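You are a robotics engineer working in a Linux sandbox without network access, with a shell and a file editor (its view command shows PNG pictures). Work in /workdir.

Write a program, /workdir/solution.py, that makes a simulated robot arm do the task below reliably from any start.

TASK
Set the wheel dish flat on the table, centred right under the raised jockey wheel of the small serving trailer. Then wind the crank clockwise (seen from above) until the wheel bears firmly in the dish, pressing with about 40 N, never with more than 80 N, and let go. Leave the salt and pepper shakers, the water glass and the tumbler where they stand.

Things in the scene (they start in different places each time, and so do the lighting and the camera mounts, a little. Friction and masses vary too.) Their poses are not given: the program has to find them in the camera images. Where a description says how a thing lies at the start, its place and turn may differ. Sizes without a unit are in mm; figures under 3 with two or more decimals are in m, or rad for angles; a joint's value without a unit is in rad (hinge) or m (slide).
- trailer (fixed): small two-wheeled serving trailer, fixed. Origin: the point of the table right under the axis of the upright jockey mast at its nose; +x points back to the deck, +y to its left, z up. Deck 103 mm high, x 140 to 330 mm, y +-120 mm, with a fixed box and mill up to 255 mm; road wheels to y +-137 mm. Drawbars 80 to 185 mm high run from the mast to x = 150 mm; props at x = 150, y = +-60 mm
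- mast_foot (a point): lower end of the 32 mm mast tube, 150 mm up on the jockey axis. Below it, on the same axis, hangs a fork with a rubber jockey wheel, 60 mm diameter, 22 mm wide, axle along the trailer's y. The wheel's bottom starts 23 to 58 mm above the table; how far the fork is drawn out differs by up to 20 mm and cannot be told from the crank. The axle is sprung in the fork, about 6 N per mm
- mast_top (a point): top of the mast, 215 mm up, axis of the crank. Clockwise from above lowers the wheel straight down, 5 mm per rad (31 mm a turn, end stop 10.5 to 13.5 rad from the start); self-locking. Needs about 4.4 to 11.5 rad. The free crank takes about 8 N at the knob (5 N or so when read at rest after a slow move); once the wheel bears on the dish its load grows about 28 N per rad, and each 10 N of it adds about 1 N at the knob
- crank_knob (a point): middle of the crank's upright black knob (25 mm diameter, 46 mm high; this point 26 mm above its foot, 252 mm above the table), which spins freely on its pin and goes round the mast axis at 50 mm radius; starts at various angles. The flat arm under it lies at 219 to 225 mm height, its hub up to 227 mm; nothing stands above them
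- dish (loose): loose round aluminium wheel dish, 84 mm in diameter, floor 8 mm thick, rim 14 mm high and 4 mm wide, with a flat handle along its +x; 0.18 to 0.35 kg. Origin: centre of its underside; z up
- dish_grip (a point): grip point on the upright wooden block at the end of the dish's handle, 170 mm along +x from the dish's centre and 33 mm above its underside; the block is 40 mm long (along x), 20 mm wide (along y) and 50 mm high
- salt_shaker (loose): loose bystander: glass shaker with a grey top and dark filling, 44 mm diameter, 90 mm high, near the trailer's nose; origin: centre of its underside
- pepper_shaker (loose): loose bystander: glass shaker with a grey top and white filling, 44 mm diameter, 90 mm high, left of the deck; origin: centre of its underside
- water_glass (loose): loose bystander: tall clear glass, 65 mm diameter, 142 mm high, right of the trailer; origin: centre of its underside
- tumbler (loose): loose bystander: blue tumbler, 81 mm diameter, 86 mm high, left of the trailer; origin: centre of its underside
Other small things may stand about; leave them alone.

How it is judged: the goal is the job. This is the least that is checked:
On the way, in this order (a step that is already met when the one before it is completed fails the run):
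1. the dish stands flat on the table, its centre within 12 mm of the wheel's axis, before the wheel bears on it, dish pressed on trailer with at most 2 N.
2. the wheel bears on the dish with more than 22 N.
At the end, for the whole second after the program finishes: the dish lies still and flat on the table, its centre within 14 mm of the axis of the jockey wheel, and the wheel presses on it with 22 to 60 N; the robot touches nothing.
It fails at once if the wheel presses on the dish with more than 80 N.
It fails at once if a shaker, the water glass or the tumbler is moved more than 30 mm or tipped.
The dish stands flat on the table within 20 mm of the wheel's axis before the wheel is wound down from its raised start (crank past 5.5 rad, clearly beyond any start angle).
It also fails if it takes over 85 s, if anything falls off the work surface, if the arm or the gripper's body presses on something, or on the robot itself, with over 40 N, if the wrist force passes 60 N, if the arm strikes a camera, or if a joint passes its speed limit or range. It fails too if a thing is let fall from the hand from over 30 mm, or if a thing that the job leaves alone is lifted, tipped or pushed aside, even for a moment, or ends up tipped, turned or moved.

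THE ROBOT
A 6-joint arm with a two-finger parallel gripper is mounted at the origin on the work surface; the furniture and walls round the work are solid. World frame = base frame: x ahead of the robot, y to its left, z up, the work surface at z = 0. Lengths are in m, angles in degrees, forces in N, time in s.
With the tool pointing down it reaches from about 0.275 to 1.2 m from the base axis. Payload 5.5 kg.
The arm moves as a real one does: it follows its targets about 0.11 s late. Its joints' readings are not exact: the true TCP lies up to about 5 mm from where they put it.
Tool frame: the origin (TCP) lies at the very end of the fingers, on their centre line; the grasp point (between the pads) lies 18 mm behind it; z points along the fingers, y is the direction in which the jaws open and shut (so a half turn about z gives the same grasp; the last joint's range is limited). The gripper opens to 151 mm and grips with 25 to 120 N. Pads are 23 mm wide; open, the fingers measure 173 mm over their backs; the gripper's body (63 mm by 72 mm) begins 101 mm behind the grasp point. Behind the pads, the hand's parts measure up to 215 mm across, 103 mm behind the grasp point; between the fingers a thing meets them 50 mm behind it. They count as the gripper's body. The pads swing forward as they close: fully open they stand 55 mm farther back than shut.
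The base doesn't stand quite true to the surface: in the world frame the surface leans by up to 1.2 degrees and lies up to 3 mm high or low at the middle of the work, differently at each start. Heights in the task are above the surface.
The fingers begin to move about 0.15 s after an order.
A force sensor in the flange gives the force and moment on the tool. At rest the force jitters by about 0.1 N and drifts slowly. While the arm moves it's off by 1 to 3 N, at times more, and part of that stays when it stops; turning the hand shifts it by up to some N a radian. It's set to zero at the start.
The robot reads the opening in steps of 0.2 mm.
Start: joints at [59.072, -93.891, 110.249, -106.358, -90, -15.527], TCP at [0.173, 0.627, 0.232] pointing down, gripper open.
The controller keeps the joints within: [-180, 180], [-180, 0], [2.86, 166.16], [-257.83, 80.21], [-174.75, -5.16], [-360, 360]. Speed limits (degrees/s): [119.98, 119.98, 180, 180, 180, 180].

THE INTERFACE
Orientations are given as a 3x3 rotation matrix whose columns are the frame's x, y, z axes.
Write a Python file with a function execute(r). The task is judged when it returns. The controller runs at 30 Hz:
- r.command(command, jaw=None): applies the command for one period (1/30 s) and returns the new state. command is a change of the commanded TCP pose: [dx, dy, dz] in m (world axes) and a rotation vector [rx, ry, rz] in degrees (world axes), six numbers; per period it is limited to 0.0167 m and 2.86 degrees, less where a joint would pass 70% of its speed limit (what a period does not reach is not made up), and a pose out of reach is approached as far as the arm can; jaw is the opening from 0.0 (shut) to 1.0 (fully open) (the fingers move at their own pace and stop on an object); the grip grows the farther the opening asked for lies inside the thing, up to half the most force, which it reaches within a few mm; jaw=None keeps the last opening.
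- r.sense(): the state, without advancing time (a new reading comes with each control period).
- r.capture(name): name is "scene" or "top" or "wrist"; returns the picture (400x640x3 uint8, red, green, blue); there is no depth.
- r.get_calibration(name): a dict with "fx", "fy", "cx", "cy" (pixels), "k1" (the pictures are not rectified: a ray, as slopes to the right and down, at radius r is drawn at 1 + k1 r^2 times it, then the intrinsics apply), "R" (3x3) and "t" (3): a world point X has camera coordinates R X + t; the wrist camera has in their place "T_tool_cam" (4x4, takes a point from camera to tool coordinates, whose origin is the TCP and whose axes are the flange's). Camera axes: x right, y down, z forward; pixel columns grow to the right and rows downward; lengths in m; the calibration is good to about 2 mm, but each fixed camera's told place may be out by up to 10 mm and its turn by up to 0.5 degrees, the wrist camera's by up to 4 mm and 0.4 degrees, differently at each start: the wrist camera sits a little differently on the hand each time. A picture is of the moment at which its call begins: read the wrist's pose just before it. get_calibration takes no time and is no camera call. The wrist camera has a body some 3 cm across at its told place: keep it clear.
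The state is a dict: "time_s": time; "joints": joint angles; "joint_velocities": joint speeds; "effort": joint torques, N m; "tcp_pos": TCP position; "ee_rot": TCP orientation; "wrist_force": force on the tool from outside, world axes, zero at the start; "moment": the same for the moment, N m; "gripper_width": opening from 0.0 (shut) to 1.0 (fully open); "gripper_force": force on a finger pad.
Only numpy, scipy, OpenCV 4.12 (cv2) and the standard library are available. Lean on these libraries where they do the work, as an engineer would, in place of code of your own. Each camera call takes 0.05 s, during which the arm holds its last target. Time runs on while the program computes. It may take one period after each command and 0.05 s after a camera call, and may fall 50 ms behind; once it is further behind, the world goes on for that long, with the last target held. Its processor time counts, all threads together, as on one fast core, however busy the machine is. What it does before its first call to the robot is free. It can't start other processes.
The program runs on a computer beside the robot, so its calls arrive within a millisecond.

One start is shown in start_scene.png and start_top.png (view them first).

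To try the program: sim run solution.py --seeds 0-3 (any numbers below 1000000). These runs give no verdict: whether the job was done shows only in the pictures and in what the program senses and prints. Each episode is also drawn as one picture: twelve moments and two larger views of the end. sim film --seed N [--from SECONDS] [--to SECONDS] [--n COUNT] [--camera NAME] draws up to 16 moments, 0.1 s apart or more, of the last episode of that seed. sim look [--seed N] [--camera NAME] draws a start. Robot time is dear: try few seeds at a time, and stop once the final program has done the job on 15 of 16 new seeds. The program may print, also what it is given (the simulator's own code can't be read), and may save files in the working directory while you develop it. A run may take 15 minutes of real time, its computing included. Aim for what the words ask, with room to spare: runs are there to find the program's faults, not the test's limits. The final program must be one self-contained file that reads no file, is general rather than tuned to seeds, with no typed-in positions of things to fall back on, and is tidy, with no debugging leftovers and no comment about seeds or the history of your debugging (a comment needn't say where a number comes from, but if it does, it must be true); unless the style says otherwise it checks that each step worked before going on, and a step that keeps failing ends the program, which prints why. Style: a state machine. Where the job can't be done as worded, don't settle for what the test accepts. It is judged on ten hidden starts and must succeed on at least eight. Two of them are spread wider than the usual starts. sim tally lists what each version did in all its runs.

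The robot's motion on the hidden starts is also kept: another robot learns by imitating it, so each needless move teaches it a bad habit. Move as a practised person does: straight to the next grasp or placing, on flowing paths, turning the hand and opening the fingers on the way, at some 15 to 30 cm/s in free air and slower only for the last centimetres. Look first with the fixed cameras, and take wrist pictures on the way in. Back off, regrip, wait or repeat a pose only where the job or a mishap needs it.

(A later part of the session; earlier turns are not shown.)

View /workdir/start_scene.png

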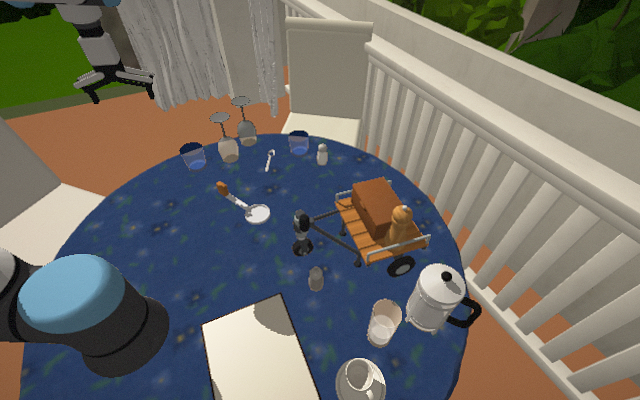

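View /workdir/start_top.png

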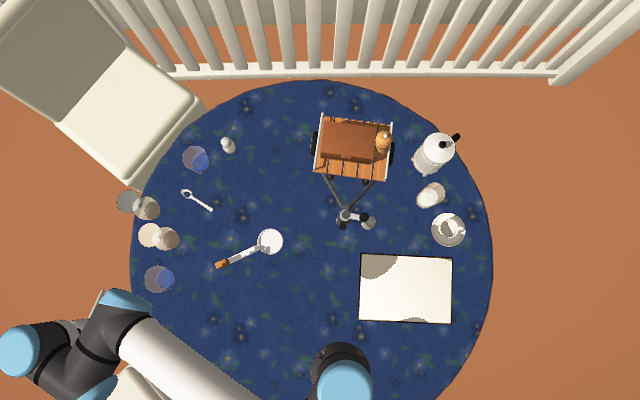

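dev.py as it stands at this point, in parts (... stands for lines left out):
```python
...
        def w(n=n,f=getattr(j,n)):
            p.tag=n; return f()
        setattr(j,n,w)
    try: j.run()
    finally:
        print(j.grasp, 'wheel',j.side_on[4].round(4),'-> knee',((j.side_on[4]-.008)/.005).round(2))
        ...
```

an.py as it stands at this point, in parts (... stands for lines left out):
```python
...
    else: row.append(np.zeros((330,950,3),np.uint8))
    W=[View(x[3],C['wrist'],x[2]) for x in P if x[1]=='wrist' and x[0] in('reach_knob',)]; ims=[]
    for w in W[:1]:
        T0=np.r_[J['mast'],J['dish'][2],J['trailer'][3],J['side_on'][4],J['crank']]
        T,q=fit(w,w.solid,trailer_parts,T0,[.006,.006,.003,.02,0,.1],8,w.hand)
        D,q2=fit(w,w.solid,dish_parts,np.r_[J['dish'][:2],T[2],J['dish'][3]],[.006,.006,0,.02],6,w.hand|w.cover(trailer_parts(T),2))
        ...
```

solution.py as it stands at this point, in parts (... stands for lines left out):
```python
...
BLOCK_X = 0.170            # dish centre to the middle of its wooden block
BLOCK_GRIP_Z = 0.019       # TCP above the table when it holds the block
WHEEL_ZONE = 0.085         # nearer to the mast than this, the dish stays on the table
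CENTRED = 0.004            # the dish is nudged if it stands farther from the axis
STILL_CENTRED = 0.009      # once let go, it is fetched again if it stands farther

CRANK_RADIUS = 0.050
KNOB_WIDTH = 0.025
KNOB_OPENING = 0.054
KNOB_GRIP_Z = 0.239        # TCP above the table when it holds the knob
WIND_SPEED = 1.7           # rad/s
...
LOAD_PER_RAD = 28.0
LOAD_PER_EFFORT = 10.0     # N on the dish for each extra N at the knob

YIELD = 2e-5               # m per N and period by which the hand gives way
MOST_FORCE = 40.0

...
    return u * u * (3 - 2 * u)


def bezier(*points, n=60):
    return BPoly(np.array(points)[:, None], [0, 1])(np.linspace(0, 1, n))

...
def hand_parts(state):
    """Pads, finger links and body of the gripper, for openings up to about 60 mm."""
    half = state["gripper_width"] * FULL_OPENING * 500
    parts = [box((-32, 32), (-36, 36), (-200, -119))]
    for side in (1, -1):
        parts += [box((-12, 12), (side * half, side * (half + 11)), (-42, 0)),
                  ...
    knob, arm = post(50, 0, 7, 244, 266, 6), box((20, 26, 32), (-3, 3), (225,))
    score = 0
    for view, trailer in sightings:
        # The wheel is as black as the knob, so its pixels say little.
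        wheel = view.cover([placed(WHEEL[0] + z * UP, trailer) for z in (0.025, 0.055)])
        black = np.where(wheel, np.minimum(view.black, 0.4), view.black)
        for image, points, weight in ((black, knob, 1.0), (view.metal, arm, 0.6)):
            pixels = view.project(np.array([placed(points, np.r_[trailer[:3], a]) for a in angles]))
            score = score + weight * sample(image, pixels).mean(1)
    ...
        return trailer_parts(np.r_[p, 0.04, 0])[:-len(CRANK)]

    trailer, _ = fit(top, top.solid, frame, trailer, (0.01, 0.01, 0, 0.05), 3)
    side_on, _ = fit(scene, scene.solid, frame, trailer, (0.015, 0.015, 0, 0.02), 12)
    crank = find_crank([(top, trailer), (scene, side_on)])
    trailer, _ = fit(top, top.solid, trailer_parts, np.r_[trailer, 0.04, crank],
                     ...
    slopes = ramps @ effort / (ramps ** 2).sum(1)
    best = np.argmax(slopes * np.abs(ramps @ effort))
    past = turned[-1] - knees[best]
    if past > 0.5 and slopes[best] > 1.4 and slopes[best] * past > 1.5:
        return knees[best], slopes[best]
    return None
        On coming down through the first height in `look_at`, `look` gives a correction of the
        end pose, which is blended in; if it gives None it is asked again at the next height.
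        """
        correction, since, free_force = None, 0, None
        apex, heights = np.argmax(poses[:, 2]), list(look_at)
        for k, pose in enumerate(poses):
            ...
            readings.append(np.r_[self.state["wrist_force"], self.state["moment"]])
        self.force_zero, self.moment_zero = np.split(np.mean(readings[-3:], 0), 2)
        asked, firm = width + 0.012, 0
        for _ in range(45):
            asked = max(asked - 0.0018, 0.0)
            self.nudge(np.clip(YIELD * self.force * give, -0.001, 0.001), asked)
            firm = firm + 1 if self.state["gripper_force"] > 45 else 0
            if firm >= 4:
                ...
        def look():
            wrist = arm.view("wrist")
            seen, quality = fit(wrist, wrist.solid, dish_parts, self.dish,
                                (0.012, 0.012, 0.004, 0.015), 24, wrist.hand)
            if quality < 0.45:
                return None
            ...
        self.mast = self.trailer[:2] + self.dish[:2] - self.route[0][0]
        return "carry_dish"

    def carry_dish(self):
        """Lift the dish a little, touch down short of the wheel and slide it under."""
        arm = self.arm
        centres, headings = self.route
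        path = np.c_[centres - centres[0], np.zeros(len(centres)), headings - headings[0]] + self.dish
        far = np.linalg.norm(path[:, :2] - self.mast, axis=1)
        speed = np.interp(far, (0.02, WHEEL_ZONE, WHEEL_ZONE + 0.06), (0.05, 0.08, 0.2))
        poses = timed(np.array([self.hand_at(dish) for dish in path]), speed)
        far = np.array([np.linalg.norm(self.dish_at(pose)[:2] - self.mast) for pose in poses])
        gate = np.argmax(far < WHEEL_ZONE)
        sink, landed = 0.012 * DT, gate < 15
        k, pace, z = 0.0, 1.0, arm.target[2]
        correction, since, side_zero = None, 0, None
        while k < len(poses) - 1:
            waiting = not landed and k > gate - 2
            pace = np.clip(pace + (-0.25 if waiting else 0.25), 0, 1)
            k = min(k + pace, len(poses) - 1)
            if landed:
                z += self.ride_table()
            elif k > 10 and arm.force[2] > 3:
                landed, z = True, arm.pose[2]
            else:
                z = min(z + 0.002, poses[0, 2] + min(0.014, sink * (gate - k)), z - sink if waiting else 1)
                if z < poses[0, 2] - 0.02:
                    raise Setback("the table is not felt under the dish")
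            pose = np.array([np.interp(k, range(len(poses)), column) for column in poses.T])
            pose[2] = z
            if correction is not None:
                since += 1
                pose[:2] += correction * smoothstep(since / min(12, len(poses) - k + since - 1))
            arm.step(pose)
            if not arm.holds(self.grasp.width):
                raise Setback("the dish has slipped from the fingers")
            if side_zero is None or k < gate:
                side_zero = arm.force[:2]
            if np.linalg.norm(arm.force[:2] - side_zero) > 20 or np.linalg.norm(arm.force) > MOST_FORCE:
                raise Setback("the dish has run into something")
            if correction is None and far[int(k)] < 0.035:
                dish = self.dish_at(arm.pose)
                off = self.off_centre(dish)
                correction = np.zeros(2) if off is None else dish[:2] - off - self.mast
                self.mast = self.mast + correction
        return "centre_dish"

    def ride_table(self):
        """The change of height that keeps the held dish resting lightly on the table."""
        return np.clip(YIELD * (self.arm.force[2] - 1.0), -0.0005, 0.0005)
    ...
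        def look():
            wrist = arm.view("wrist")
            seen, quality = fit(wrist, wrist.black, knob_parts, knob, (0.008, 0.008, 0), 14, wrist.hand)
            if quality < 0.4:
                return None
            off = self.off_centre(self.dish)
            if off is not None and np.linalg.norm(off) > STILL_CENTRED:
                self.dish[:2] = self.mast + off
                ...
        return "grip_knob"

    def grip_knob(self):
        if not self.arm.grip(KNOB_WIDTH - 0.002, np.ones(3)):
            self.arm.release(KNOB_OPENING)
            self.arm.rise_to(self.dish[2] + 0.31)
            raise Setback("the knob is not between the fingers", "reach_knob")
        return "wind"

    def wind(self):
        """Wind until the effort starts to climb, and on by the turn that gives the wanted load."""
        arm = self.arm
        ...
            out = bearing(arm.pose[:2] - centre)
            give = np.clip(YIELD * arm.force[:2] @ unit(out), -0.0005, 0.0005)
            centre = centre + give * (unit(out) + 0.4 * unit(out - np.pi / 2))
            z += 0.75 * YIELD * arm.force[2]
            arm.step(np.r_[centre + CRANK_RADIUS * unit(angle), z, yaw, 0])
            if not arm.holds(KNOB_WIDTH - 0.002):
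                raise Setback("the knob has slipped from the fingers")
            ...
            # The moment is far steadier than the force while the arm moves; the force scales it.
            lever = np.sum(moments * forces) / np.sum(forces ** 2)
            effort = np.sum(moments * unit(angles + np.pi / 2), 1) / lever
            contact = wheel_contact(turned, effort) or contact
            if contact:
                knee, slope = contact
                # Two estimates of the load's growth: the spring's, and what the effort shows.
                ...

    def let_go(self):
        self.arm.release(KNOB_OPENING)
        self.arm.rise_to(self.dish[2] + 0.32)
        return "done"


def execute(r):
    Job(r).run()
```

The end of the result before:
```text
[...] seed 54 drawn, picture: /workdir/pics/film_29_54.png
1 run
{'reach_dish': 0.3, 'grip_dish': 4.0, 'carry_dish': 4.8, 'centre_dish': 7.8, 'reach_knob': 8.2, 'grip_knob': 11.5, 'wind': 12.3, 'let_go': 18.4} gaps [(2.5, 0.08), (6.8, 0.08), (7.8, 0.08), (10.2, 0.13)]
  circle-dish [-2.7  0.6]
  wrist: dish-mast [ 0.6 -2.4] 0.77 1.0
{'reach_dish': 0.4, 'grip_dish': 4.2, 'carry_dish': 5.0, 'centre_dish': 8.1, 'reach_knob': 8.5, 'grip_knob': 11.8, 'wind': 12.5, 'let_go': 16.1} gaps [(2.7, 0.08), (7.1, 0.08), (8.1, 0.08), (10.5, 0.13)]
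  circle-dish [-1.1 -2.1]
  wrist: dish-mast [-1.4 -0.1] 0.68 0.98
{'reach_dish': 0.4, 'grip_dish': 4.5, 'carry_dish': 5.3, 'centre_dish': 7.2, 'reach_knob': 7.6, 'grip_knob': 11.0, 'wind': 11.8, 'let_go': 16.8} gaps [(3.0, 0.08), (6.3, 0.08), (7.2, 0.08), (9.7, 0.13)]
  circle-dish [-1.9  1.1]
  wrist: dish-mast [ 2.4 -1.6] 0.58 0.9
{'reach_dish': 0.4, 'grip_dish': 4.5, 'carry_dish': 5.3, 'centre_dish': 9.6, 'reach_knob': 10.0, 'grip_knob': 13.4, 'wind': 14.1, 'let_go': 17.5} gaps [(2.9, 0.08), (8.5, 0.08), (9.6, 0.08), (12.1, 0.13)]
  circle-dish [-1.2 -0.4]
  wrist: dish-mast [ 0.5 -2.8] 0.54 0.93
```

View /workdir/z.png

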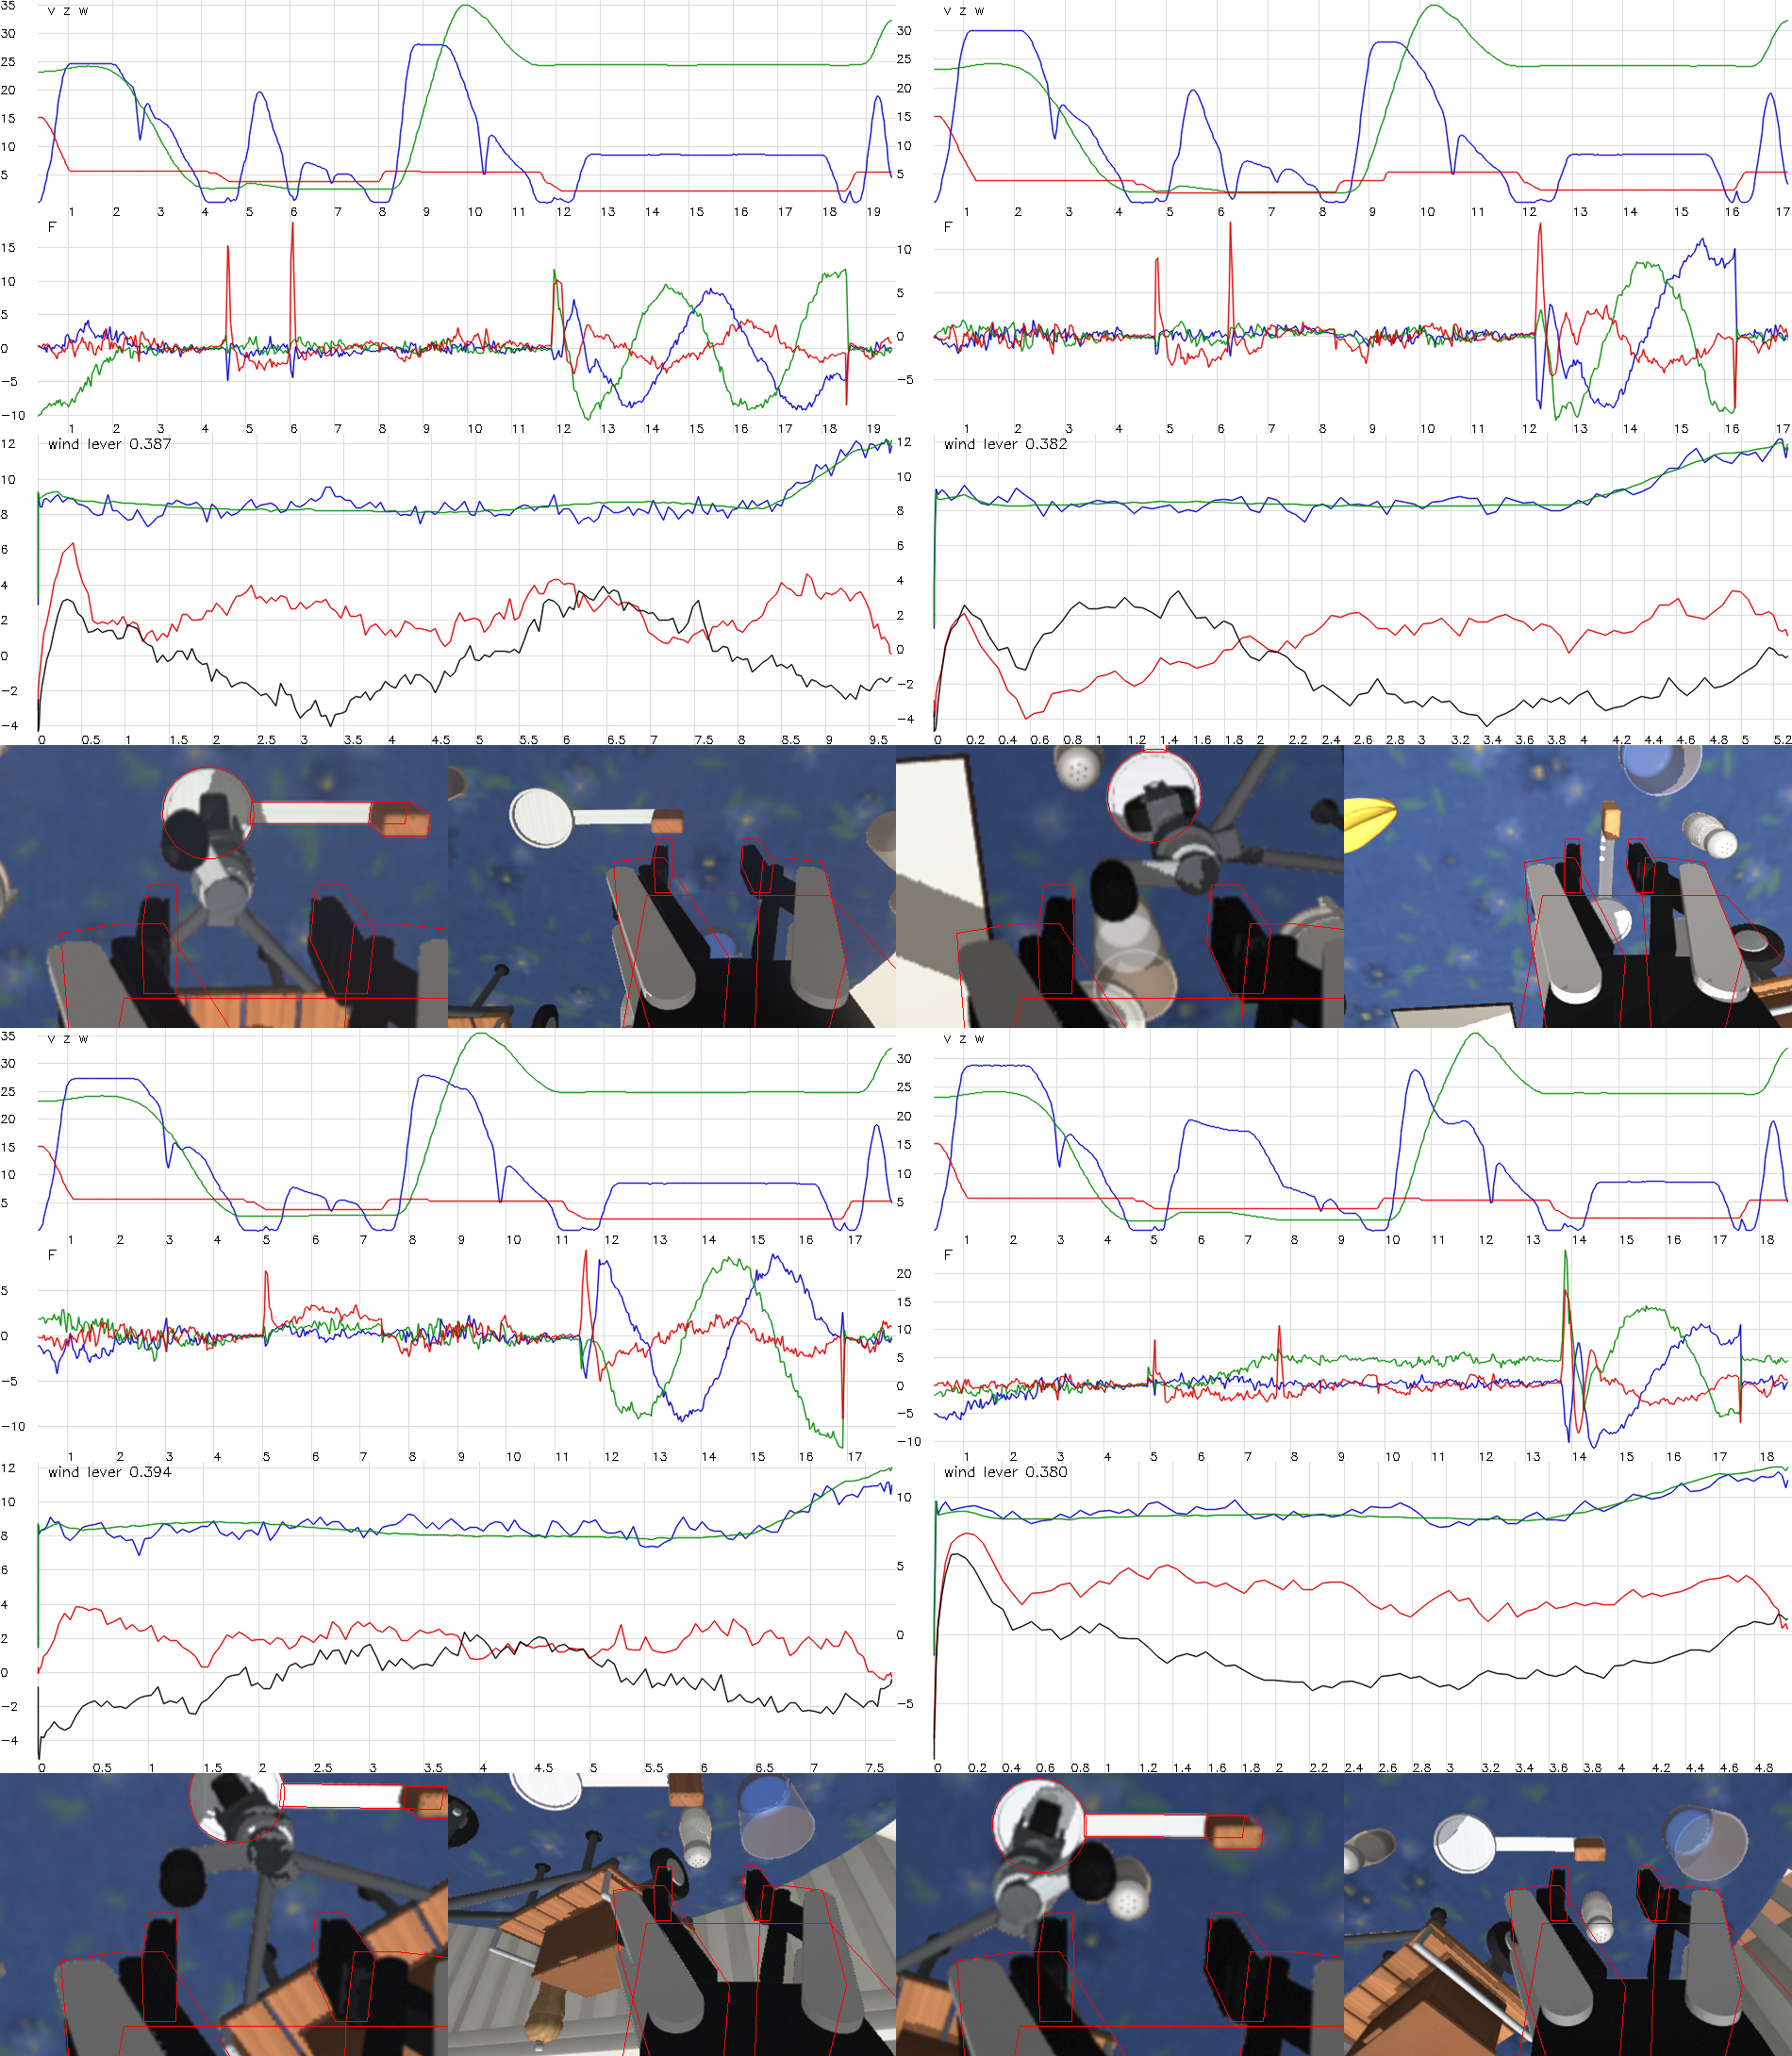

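```bash
cd /workdir; cat > e3.py <<'E'
exec(open('ed.py').read())
rep('KNOB_OPENING = 0.054','KNOB_OPENING = 0.056')
rep('KNOB_WIDTH = 0.025','KNOB_WIDTH = 0.023         # as the opening reads with the pads pressed on the knob')
s=s.replace('KNOB_WIDTH - 0.002','KNOB_WIDTH')
rep('YIELD = 2e-5               #','YIELD = 1.5e-5             #')
rep('z += 0.75 * YIELD * arm.force[2]','z += YIELD * arm.force[2]')
rep('box((-32, 32), (-36, 36), (-200, -119))','box((-20, 20), (-36, 36), (-200, -130))')
rep('''            asked = max(asked - 0.0018, 0.0)
''','''            pushed = np.linalg.norm(self.force[:2]) > 5
            asked = max(asked - (0.0005 if pushed else 0.0016), 0.0)
''')
rep('for _ in range(45):','for _ in range(60):')
rep('(0.015, 0.015, 0, 0.02), 12)','(0.015, 0.015, 0, 0.02), 14)')
rep('0.015), 24, wrist.hand)','0.015), 30, wrist.hand)')
rep('slopes[best] > 1.4','slopes[best] > 1.2')
rep('''        black = np.where(wheel, np.minimum(view.black, 0.4), view.black)
''','''        black = np.where(wheel | view.hand, np.minimum(view.black, 0.4), view.black)
''')
rep('# The wheel is as black as the knob, so its pixels say little.','# The wheel and the fingers are as black as the knob, so their pixels say little.')
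between('    def carry_dish(self):','    def ride_table','''    def carry_dish(self):
        """Lift the dish a little, touch down short of the wheel and slide it under."""
        arm = self.arm
        centres, headings = self.route
        path = self.dish + np.c_[centres - centres[0], np.zeros(len(centres)), headings - headings[0]]
        far = np.linalg.norm(path[:, :2] - self.mast, axis=1)
        speed = np.interp(far, (0.02, WHEEL_ZONE, WHEEL_ZONE + 0.08), (0.05, 0.065, 0.2))
        poses = timed(np.array([self.hand_at(dish) for dish in path]), speed)
        far = np.array([np.linalg.norm(self.dish_at(pose)[:2] - self.mast) for pose in poses])
        ticks = np.arange(len(poses))
        gate = np.argmax(far < WHEEL_ZONE)
        glide = poses[0, 2] + np.minimum(0.012, SINK_SPEED * DT * (gate - 6 - ticks))
        landed = glide[0] < poses[0, 2] + 0.004      # too short a way to be worth lifting
        k, pace, z = 0.0, 1.0, arm.target[2]
        correction, free_force = None, arm.force[:2]
        while k < ticks[-1]:
            waiting = not landed and k > gate
            pace = np.clip(pace + (-0.2 if waiting else 0.2), 0, 1)
            k = min(k + pace, ticks[-1])
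            if landed:
                z += self.ride_table()
            elif k > 10 and arm.force[2] > 3:
                landed, z = True, arm.pose[2]
            else:
                z = z - SINK_SPEED * DT if waiting else min(z + 0.002, glide[int(k)])
                if z < poses[0, 2] - 0.02:
                    raise Setback("the table is not felt under the dish")
            pose = np.array([np.interp(k, ticks, column) for column in poses.T])
            arm.step(np.r_[pose[:2], z, pose[3:]])
            if not arm.holds(self.grasp.width):
                raise Setback("the dish has slipped from the fingers")
            # Turning the hand shifts the sensor's zero, so only a quick change counts as a knock.
            free_force = free_force + 0.05 * (arm.force[:2] - free_force)
            if np.linalg.norm(arm.force[:2] - free_force) > 15 or np.linalg.norm(arm.force) > MOST_FORCE:
                raise Setback("the dish has run into something")
            if correction is None and far[int(k)] < 0.035:
                dish = self.dish_at(arm.pose)
                off = self.off_centre(dish)
                correction = np.zeros(2) if off is None else dish[:2] - off - self.mast
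                self.mast = self.mast + correction
                poses[:, :2] += blend(ticks, k)[:, None] * correction
        return "centre_dish"

''')
rep('def bezier(','''def blend(ticks, now):
    """Shares by which a correction found at tick `now` is eased into the rest of a move."""
    return smoothstep((ticks - now) / np.clip(ticks[-1] - now, 1e-6, 10))


def bezier(''')
rep('CENTRED = 0.004 ','SINK_SPEED = 0.011         # m/s at which the dish is brought down on the table\nCENTRED = 0.004 ') if False else None
rep('\nCENTRED = 0.004 ','\nSINK_SPEED = 0.011         # m/s at which the dish is brought down on the table\nCENTRED = 0.004 ')
between('        correction, since, free_force = None, 0, None','    def grip(','''        poses, heights = poses.copy(), list(look_at)
        ticks, apex = np.arange(len(poses)), np.argmax(poses[:, 2])
        correction, free_force = None, None
        for k in ticks:
            self.step(poses[k], opening)
            if correction is not None:
                if self.force[2] - free_force > 10:
                    return False
            elif k > apex and self.pose[2] < heights[0]:
                correction, free_force = look(), self.force[2]
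                heights.pop(0)
                if correction is not None:
                    poses += blend(ticks, k)[:, None] * correction
                elif not heights:
                    return False
        return correction is not None

''')
between('''            if quality < 0.4:
                return None
            off = self.off_centre''','    def wind(self):','''            if quality > 0.4:
                return np.r_[seen - knob, 0, 0]
            crank = find_crank([(wrist, np.r_[self.mast, floor, self.trailer[3]]),
                                (arm.view("scene"), self.side_on)])
            if abs(wrap(crank - self.crank)) < 0.25:
                return np.zeros(5)
            self.crank = crank
            return None

        if not arm.descend(poses[rising:], KNOB_OPENING, [floor + 0.335], look):
            arm.rise_to(floor + 0.31)
            raise Setback("the fingers could not be brought round the knob", "reach_knob")
        return "grip_knob"

    def grip_knob(self):
        arm, clear = self.arm, self.dish[2] + 0.31
        off = self.off_centre(self.dish)
        if off is not None and np.linalg.norm(off) > STILL_CENTRED:
            self.dish[:2] = self.mast + off
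            arm.rise_to(clear)
            raise Setback("the dish has moved since it was let go", "reach_dish")
        if not arm.grip(KNOB_WIDTH, np.ones(3)):
            arm.release(KNOB_OPENING)
            arm.rise_to(clear)
            raise Setback("the knob is not between the fingers", "reach_knob")
        return "wind"

''')
rep('''            contact = wheel_contact(turned, effort) or contact
''','''            if speed == WIND_SPEED:      # slowing down eases the effort and would mislead the fit
                contact = wheel_contact(turned, effort)
''')
rep('''        self.arm.rise_to(self.dish[2] + 0.32)
''','''        self.arm.rise_to(self.dish[2] + 0.32)
        self.side_on[4] = 0.008      # the wheel now stands on the dish's floor
        off = self.off_centre(self.dish)
        if off is not None and np.linalg.norm(off) > STILL_CENTRED:
            raise Setback(f"the dish has ended up {1000 * np.linalg.norm(off):.0f} mm off the axis")
''')
open('solution.py','w').write(s)
E
python3 e3.py
sed -i "s/^    try: j.run()/    wh=[]\n    g=j.wind\n    def w2(): wh.append(j.side_on[4]); return g()\n    j.wind=w2\n    try: j.run()/; s/print(j.grasp, 'wheel'.*/print(j.grasp, 'knee by sight',np.round((np.array(wh)-.008)\/.005,2))/" dev.py
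sed -i "s/J\['side_on'\]\[4\]/.04/" an.py
for s in 44 38 50 20; do sim run dev.py --seeds $s; done; python3 an.py 4
cat > by.py <<'E'
import pickle,glob,sys,cv2,numpy as np
o=[]
for f in sorted(glob.glob('d/r_*.pkl'))[-int(sys.argv[1]):]:
    L,P,C,J=pickle.load(open(f,'rb')); S=[x[3] for x in P if x[1]=='scene']
    a,b=[cv2.resize(x[110:330,190:430],None,fx=2,fy=2,interpolation=cv2.INTER_CUBIC) for x in(S[0],S[-1])]
    o.append(np.hstack([b,np.clip(128+2*(b.astype(int)-a),0,255).astype(np.uint8)]))
if len(o)%2:o.append(o[0]*0)
cv2.imwrite('z2.png',np.vstack([np.hstack(o[i:i+2]) for i in range(0,len(o),2)])[:,:,::-1])
E
python3 by.py 8
```

View /workdir/z.png

View /workdir/z2.png

```text
seed 44: ran (20.32 s, 0.25 s of it while the program computed)
  peaks (forces smoothed over 0.04 s; joint_speed as a share of its limit): {'wrist_N': 15.6, 'joint_speed': 0.24}
  printed:
      fit reach_dish 2.63 [-6.2 -2.5 10.4 -2.3] 0.95
      fit carry_dish 7.78 [-1.5  3.5  0.  13.6] 0.91
      fit centre_dish 8.8 [ 1.   0.6  0.  22.4] 0.87
    Dish set down 1.4 mm from the wheel's axis
      fit reach_knob 11.18 [-4.1 -0.8  0. ] 1.0
      fit grip_knob 12.4 [-0.  -0.2  0.  27.6] 0.85
    Wheel met the dish after 5.62 rad; wound on 1.26 rad at 3.8 N/rad, for about 39 N
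      fit let_go 18.92 [-0.2 -0.2  0.  24.2] 0.87
    Done after 18.9 s
    Grasp(turn=0.0, lean=0.0, width=0.02, opening=0.038) knee by sight [5.2]
seed 44 drawn, picture: /workdir/pics/film_30_44.png
1 run
seed 38: ran (19.59 s, 0.29 s of it while the program computed)
  peaks (forces smoothed over 0.04 s; joint_speed as a share of its limit): {'wrist_N': 16.01, 'joint_speed': 0.43}
  printed:
      fit reach_dish 2.98 [-4.1 -9.4  6.3  6.9] 0.9
      fit carry_dish 6.46 [ 1.7  2.2  0.  -1.7] 0.92
      fit centre_dish 7.41 [ 0.1  1.   0.  -1.1] 0.87
    Dish set down 1.3 mm from the wheel's axis
      fit reach_knob 9.89 [ 1.  -0.2  0. ] 1.0
      fit grip_knob 11.11 [-0.2  0.5  0.  -2.2] 0.88
    Wheel met the dish after 6.63 rad; wound on 1.33 rad at 3.1 N/rad, for about 39 N
      fit let_go 18.19 [-0.1  0.8  0.  -2.7] 0.89
    Done after 18.1 s
    Grasp(turn=1.5707963267948966, lean=0.52, width=0.04, opening=0.056) knee by sight [6.04]
seed 38 drawn, picture: /workdir/pics/film_31_38.png
1 run
seed 50: ran (21.55 s, 0.25 s of it while the program computed)
  peaks (forces smoothed over 0.04 s; joint_speed as a share of its limit): {'wrist_N': 12.86, 'joint_speed': 0.48}
  printed:
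      fit reach_dish 2.63 [16.   5.1  3.5  3.9] 1.0
      fit carry_dish 7.58 [0.4 1.  0.  7.4] 0.9
      fit centre_dish 8.67 [-0.1  0.6  0.  10.8] 0.79
    Dish set down 0.7 mm from the wheel's axis
      fit reach_knob 11.08 [-4.4 -1.4  0. ] 1.0
      fit grip_knob 12.3 [-0.2  0.7  0.   6.5] 0.78
    Wheel met the dish after 7.80 rad; wound on 1.31 rad at 3.3 N/rad, for about 39 N
      fit let_go 20.15 [-0.2  0.6  0.   6.3] 0.78
    Done after 20.1 s
    Grasp(turn=1.5707963267948966, lean=0.0, width=0.04, opening=0.056) knee by sight [6.46]
seed 50 drawn, picture: /workdir/pics/film_32_50.png
1 run
seed 20: ran (19.87 s, 0.23 s of it while the program computed)
  peaks (forces smoothed over 0.04 s; joint_speed as a share of its limit): {'wrist_N': 16.48, 'joint_speed': 0.46}
  printed:
      fit reach_dish 2.65 [10.9  8.2  1.1  9.2] 0.94
      fit carry_dish 7.37 [5.5 1.2 0.  3.8] 0.88
      fit centre_dish 8.42 [0.7 0.4 0.  4.7] 0.9
    Dish set down 0.9 mm from the wheel's axis
      fit reach_knob 10.8 [-3.4 -2.9  0. ] 0.83
      fit grip_knob 12.02 [-0.1  0.3  0.   4.7] 0.9
    Wheel met the dish after 5.07 rad; wound on 1.99 rad at 1.3 N/rad, for about 42 N
      fit let_go 18.47 [-0.1  0.1  0.   4.2] 0.9
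    Done after 18.4 s
    Grasp(turn=1.5707963267948966, lean=0.0, width=0.04, opening=0.056) knee by sight [6.12]
seed 20 drawn, picture: /workdir/pics/film_33_20.png
1 run
{'reach_dish': 0.4, 'grip_dish': 4.1, 'carry_dish': 5.0, 'centre_dish': 8.7, 'reach_knob': 9.1, 'grip_knob': 12.4, 'wind': 13.3, 'let_go': 17.7} gaps [(2.6, 0.08), (7.7, 0.08), (8.8, 0.08), (11.1, 0.08), (12.3, 0.08)]
  circle-dish [-4.1  1. ]
  wrist: dish-mast [ 4.8 -5.2] 0.58 0.98
{'reach_dish': 0.4, 'grip_dish': 4.5, 'carry_dish': 5.3, 'centre_dish': 7.3, 'reach_knob': 7.7, 'grip_knob': 11.1, 'wind': 11.9, 'let_go': 17.0} gaps [(2.9, 0.08), (6.4, 0.08), (7.4, 0.08), (9.8, 0.08), (11.1, 0.08)]
  circle-dish [-2.4  1. ]
  wrist: dish-mast [ 1.8 -2.1] 0.69 0.91
{'reach_dish': 0.4, 'grip_dish': 4.1, 'carry_dish': 4.9, 'centre_dish': 8.6, 'reach_knob': 9.0, 'grip_knob': 12.3, 'wind': 13.1, 'let_go': 18.9} gaps [(2.6, 0.08), (7.5, 0.08), (8.6, 0.08), (11.0, 0.08), (12.2, 0.08)]
  circle-dish [-2.1 -3.4]
  wrist: dish-mast [0.9 0.5] 0.74 0.96
{'reach_dish': 0.4, 'grip_dish': 4.1, 'carry_dish': 4.9, 'centre_dish': 8.3, 'reach_knob': 8.7, 'grip_knob': 12.1, 'wind': 12.8, 'let_go': 17.2} gaps [(2.6, 0.08), (7.3, 0.08), (8.4, 0.08), (10.8, 0.08), (12.0, 0.08)]
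  circle-dish [-4.5  0.7]
  wrist: dish-mast [ 3.8 -2.6] 0.43 0.93
```

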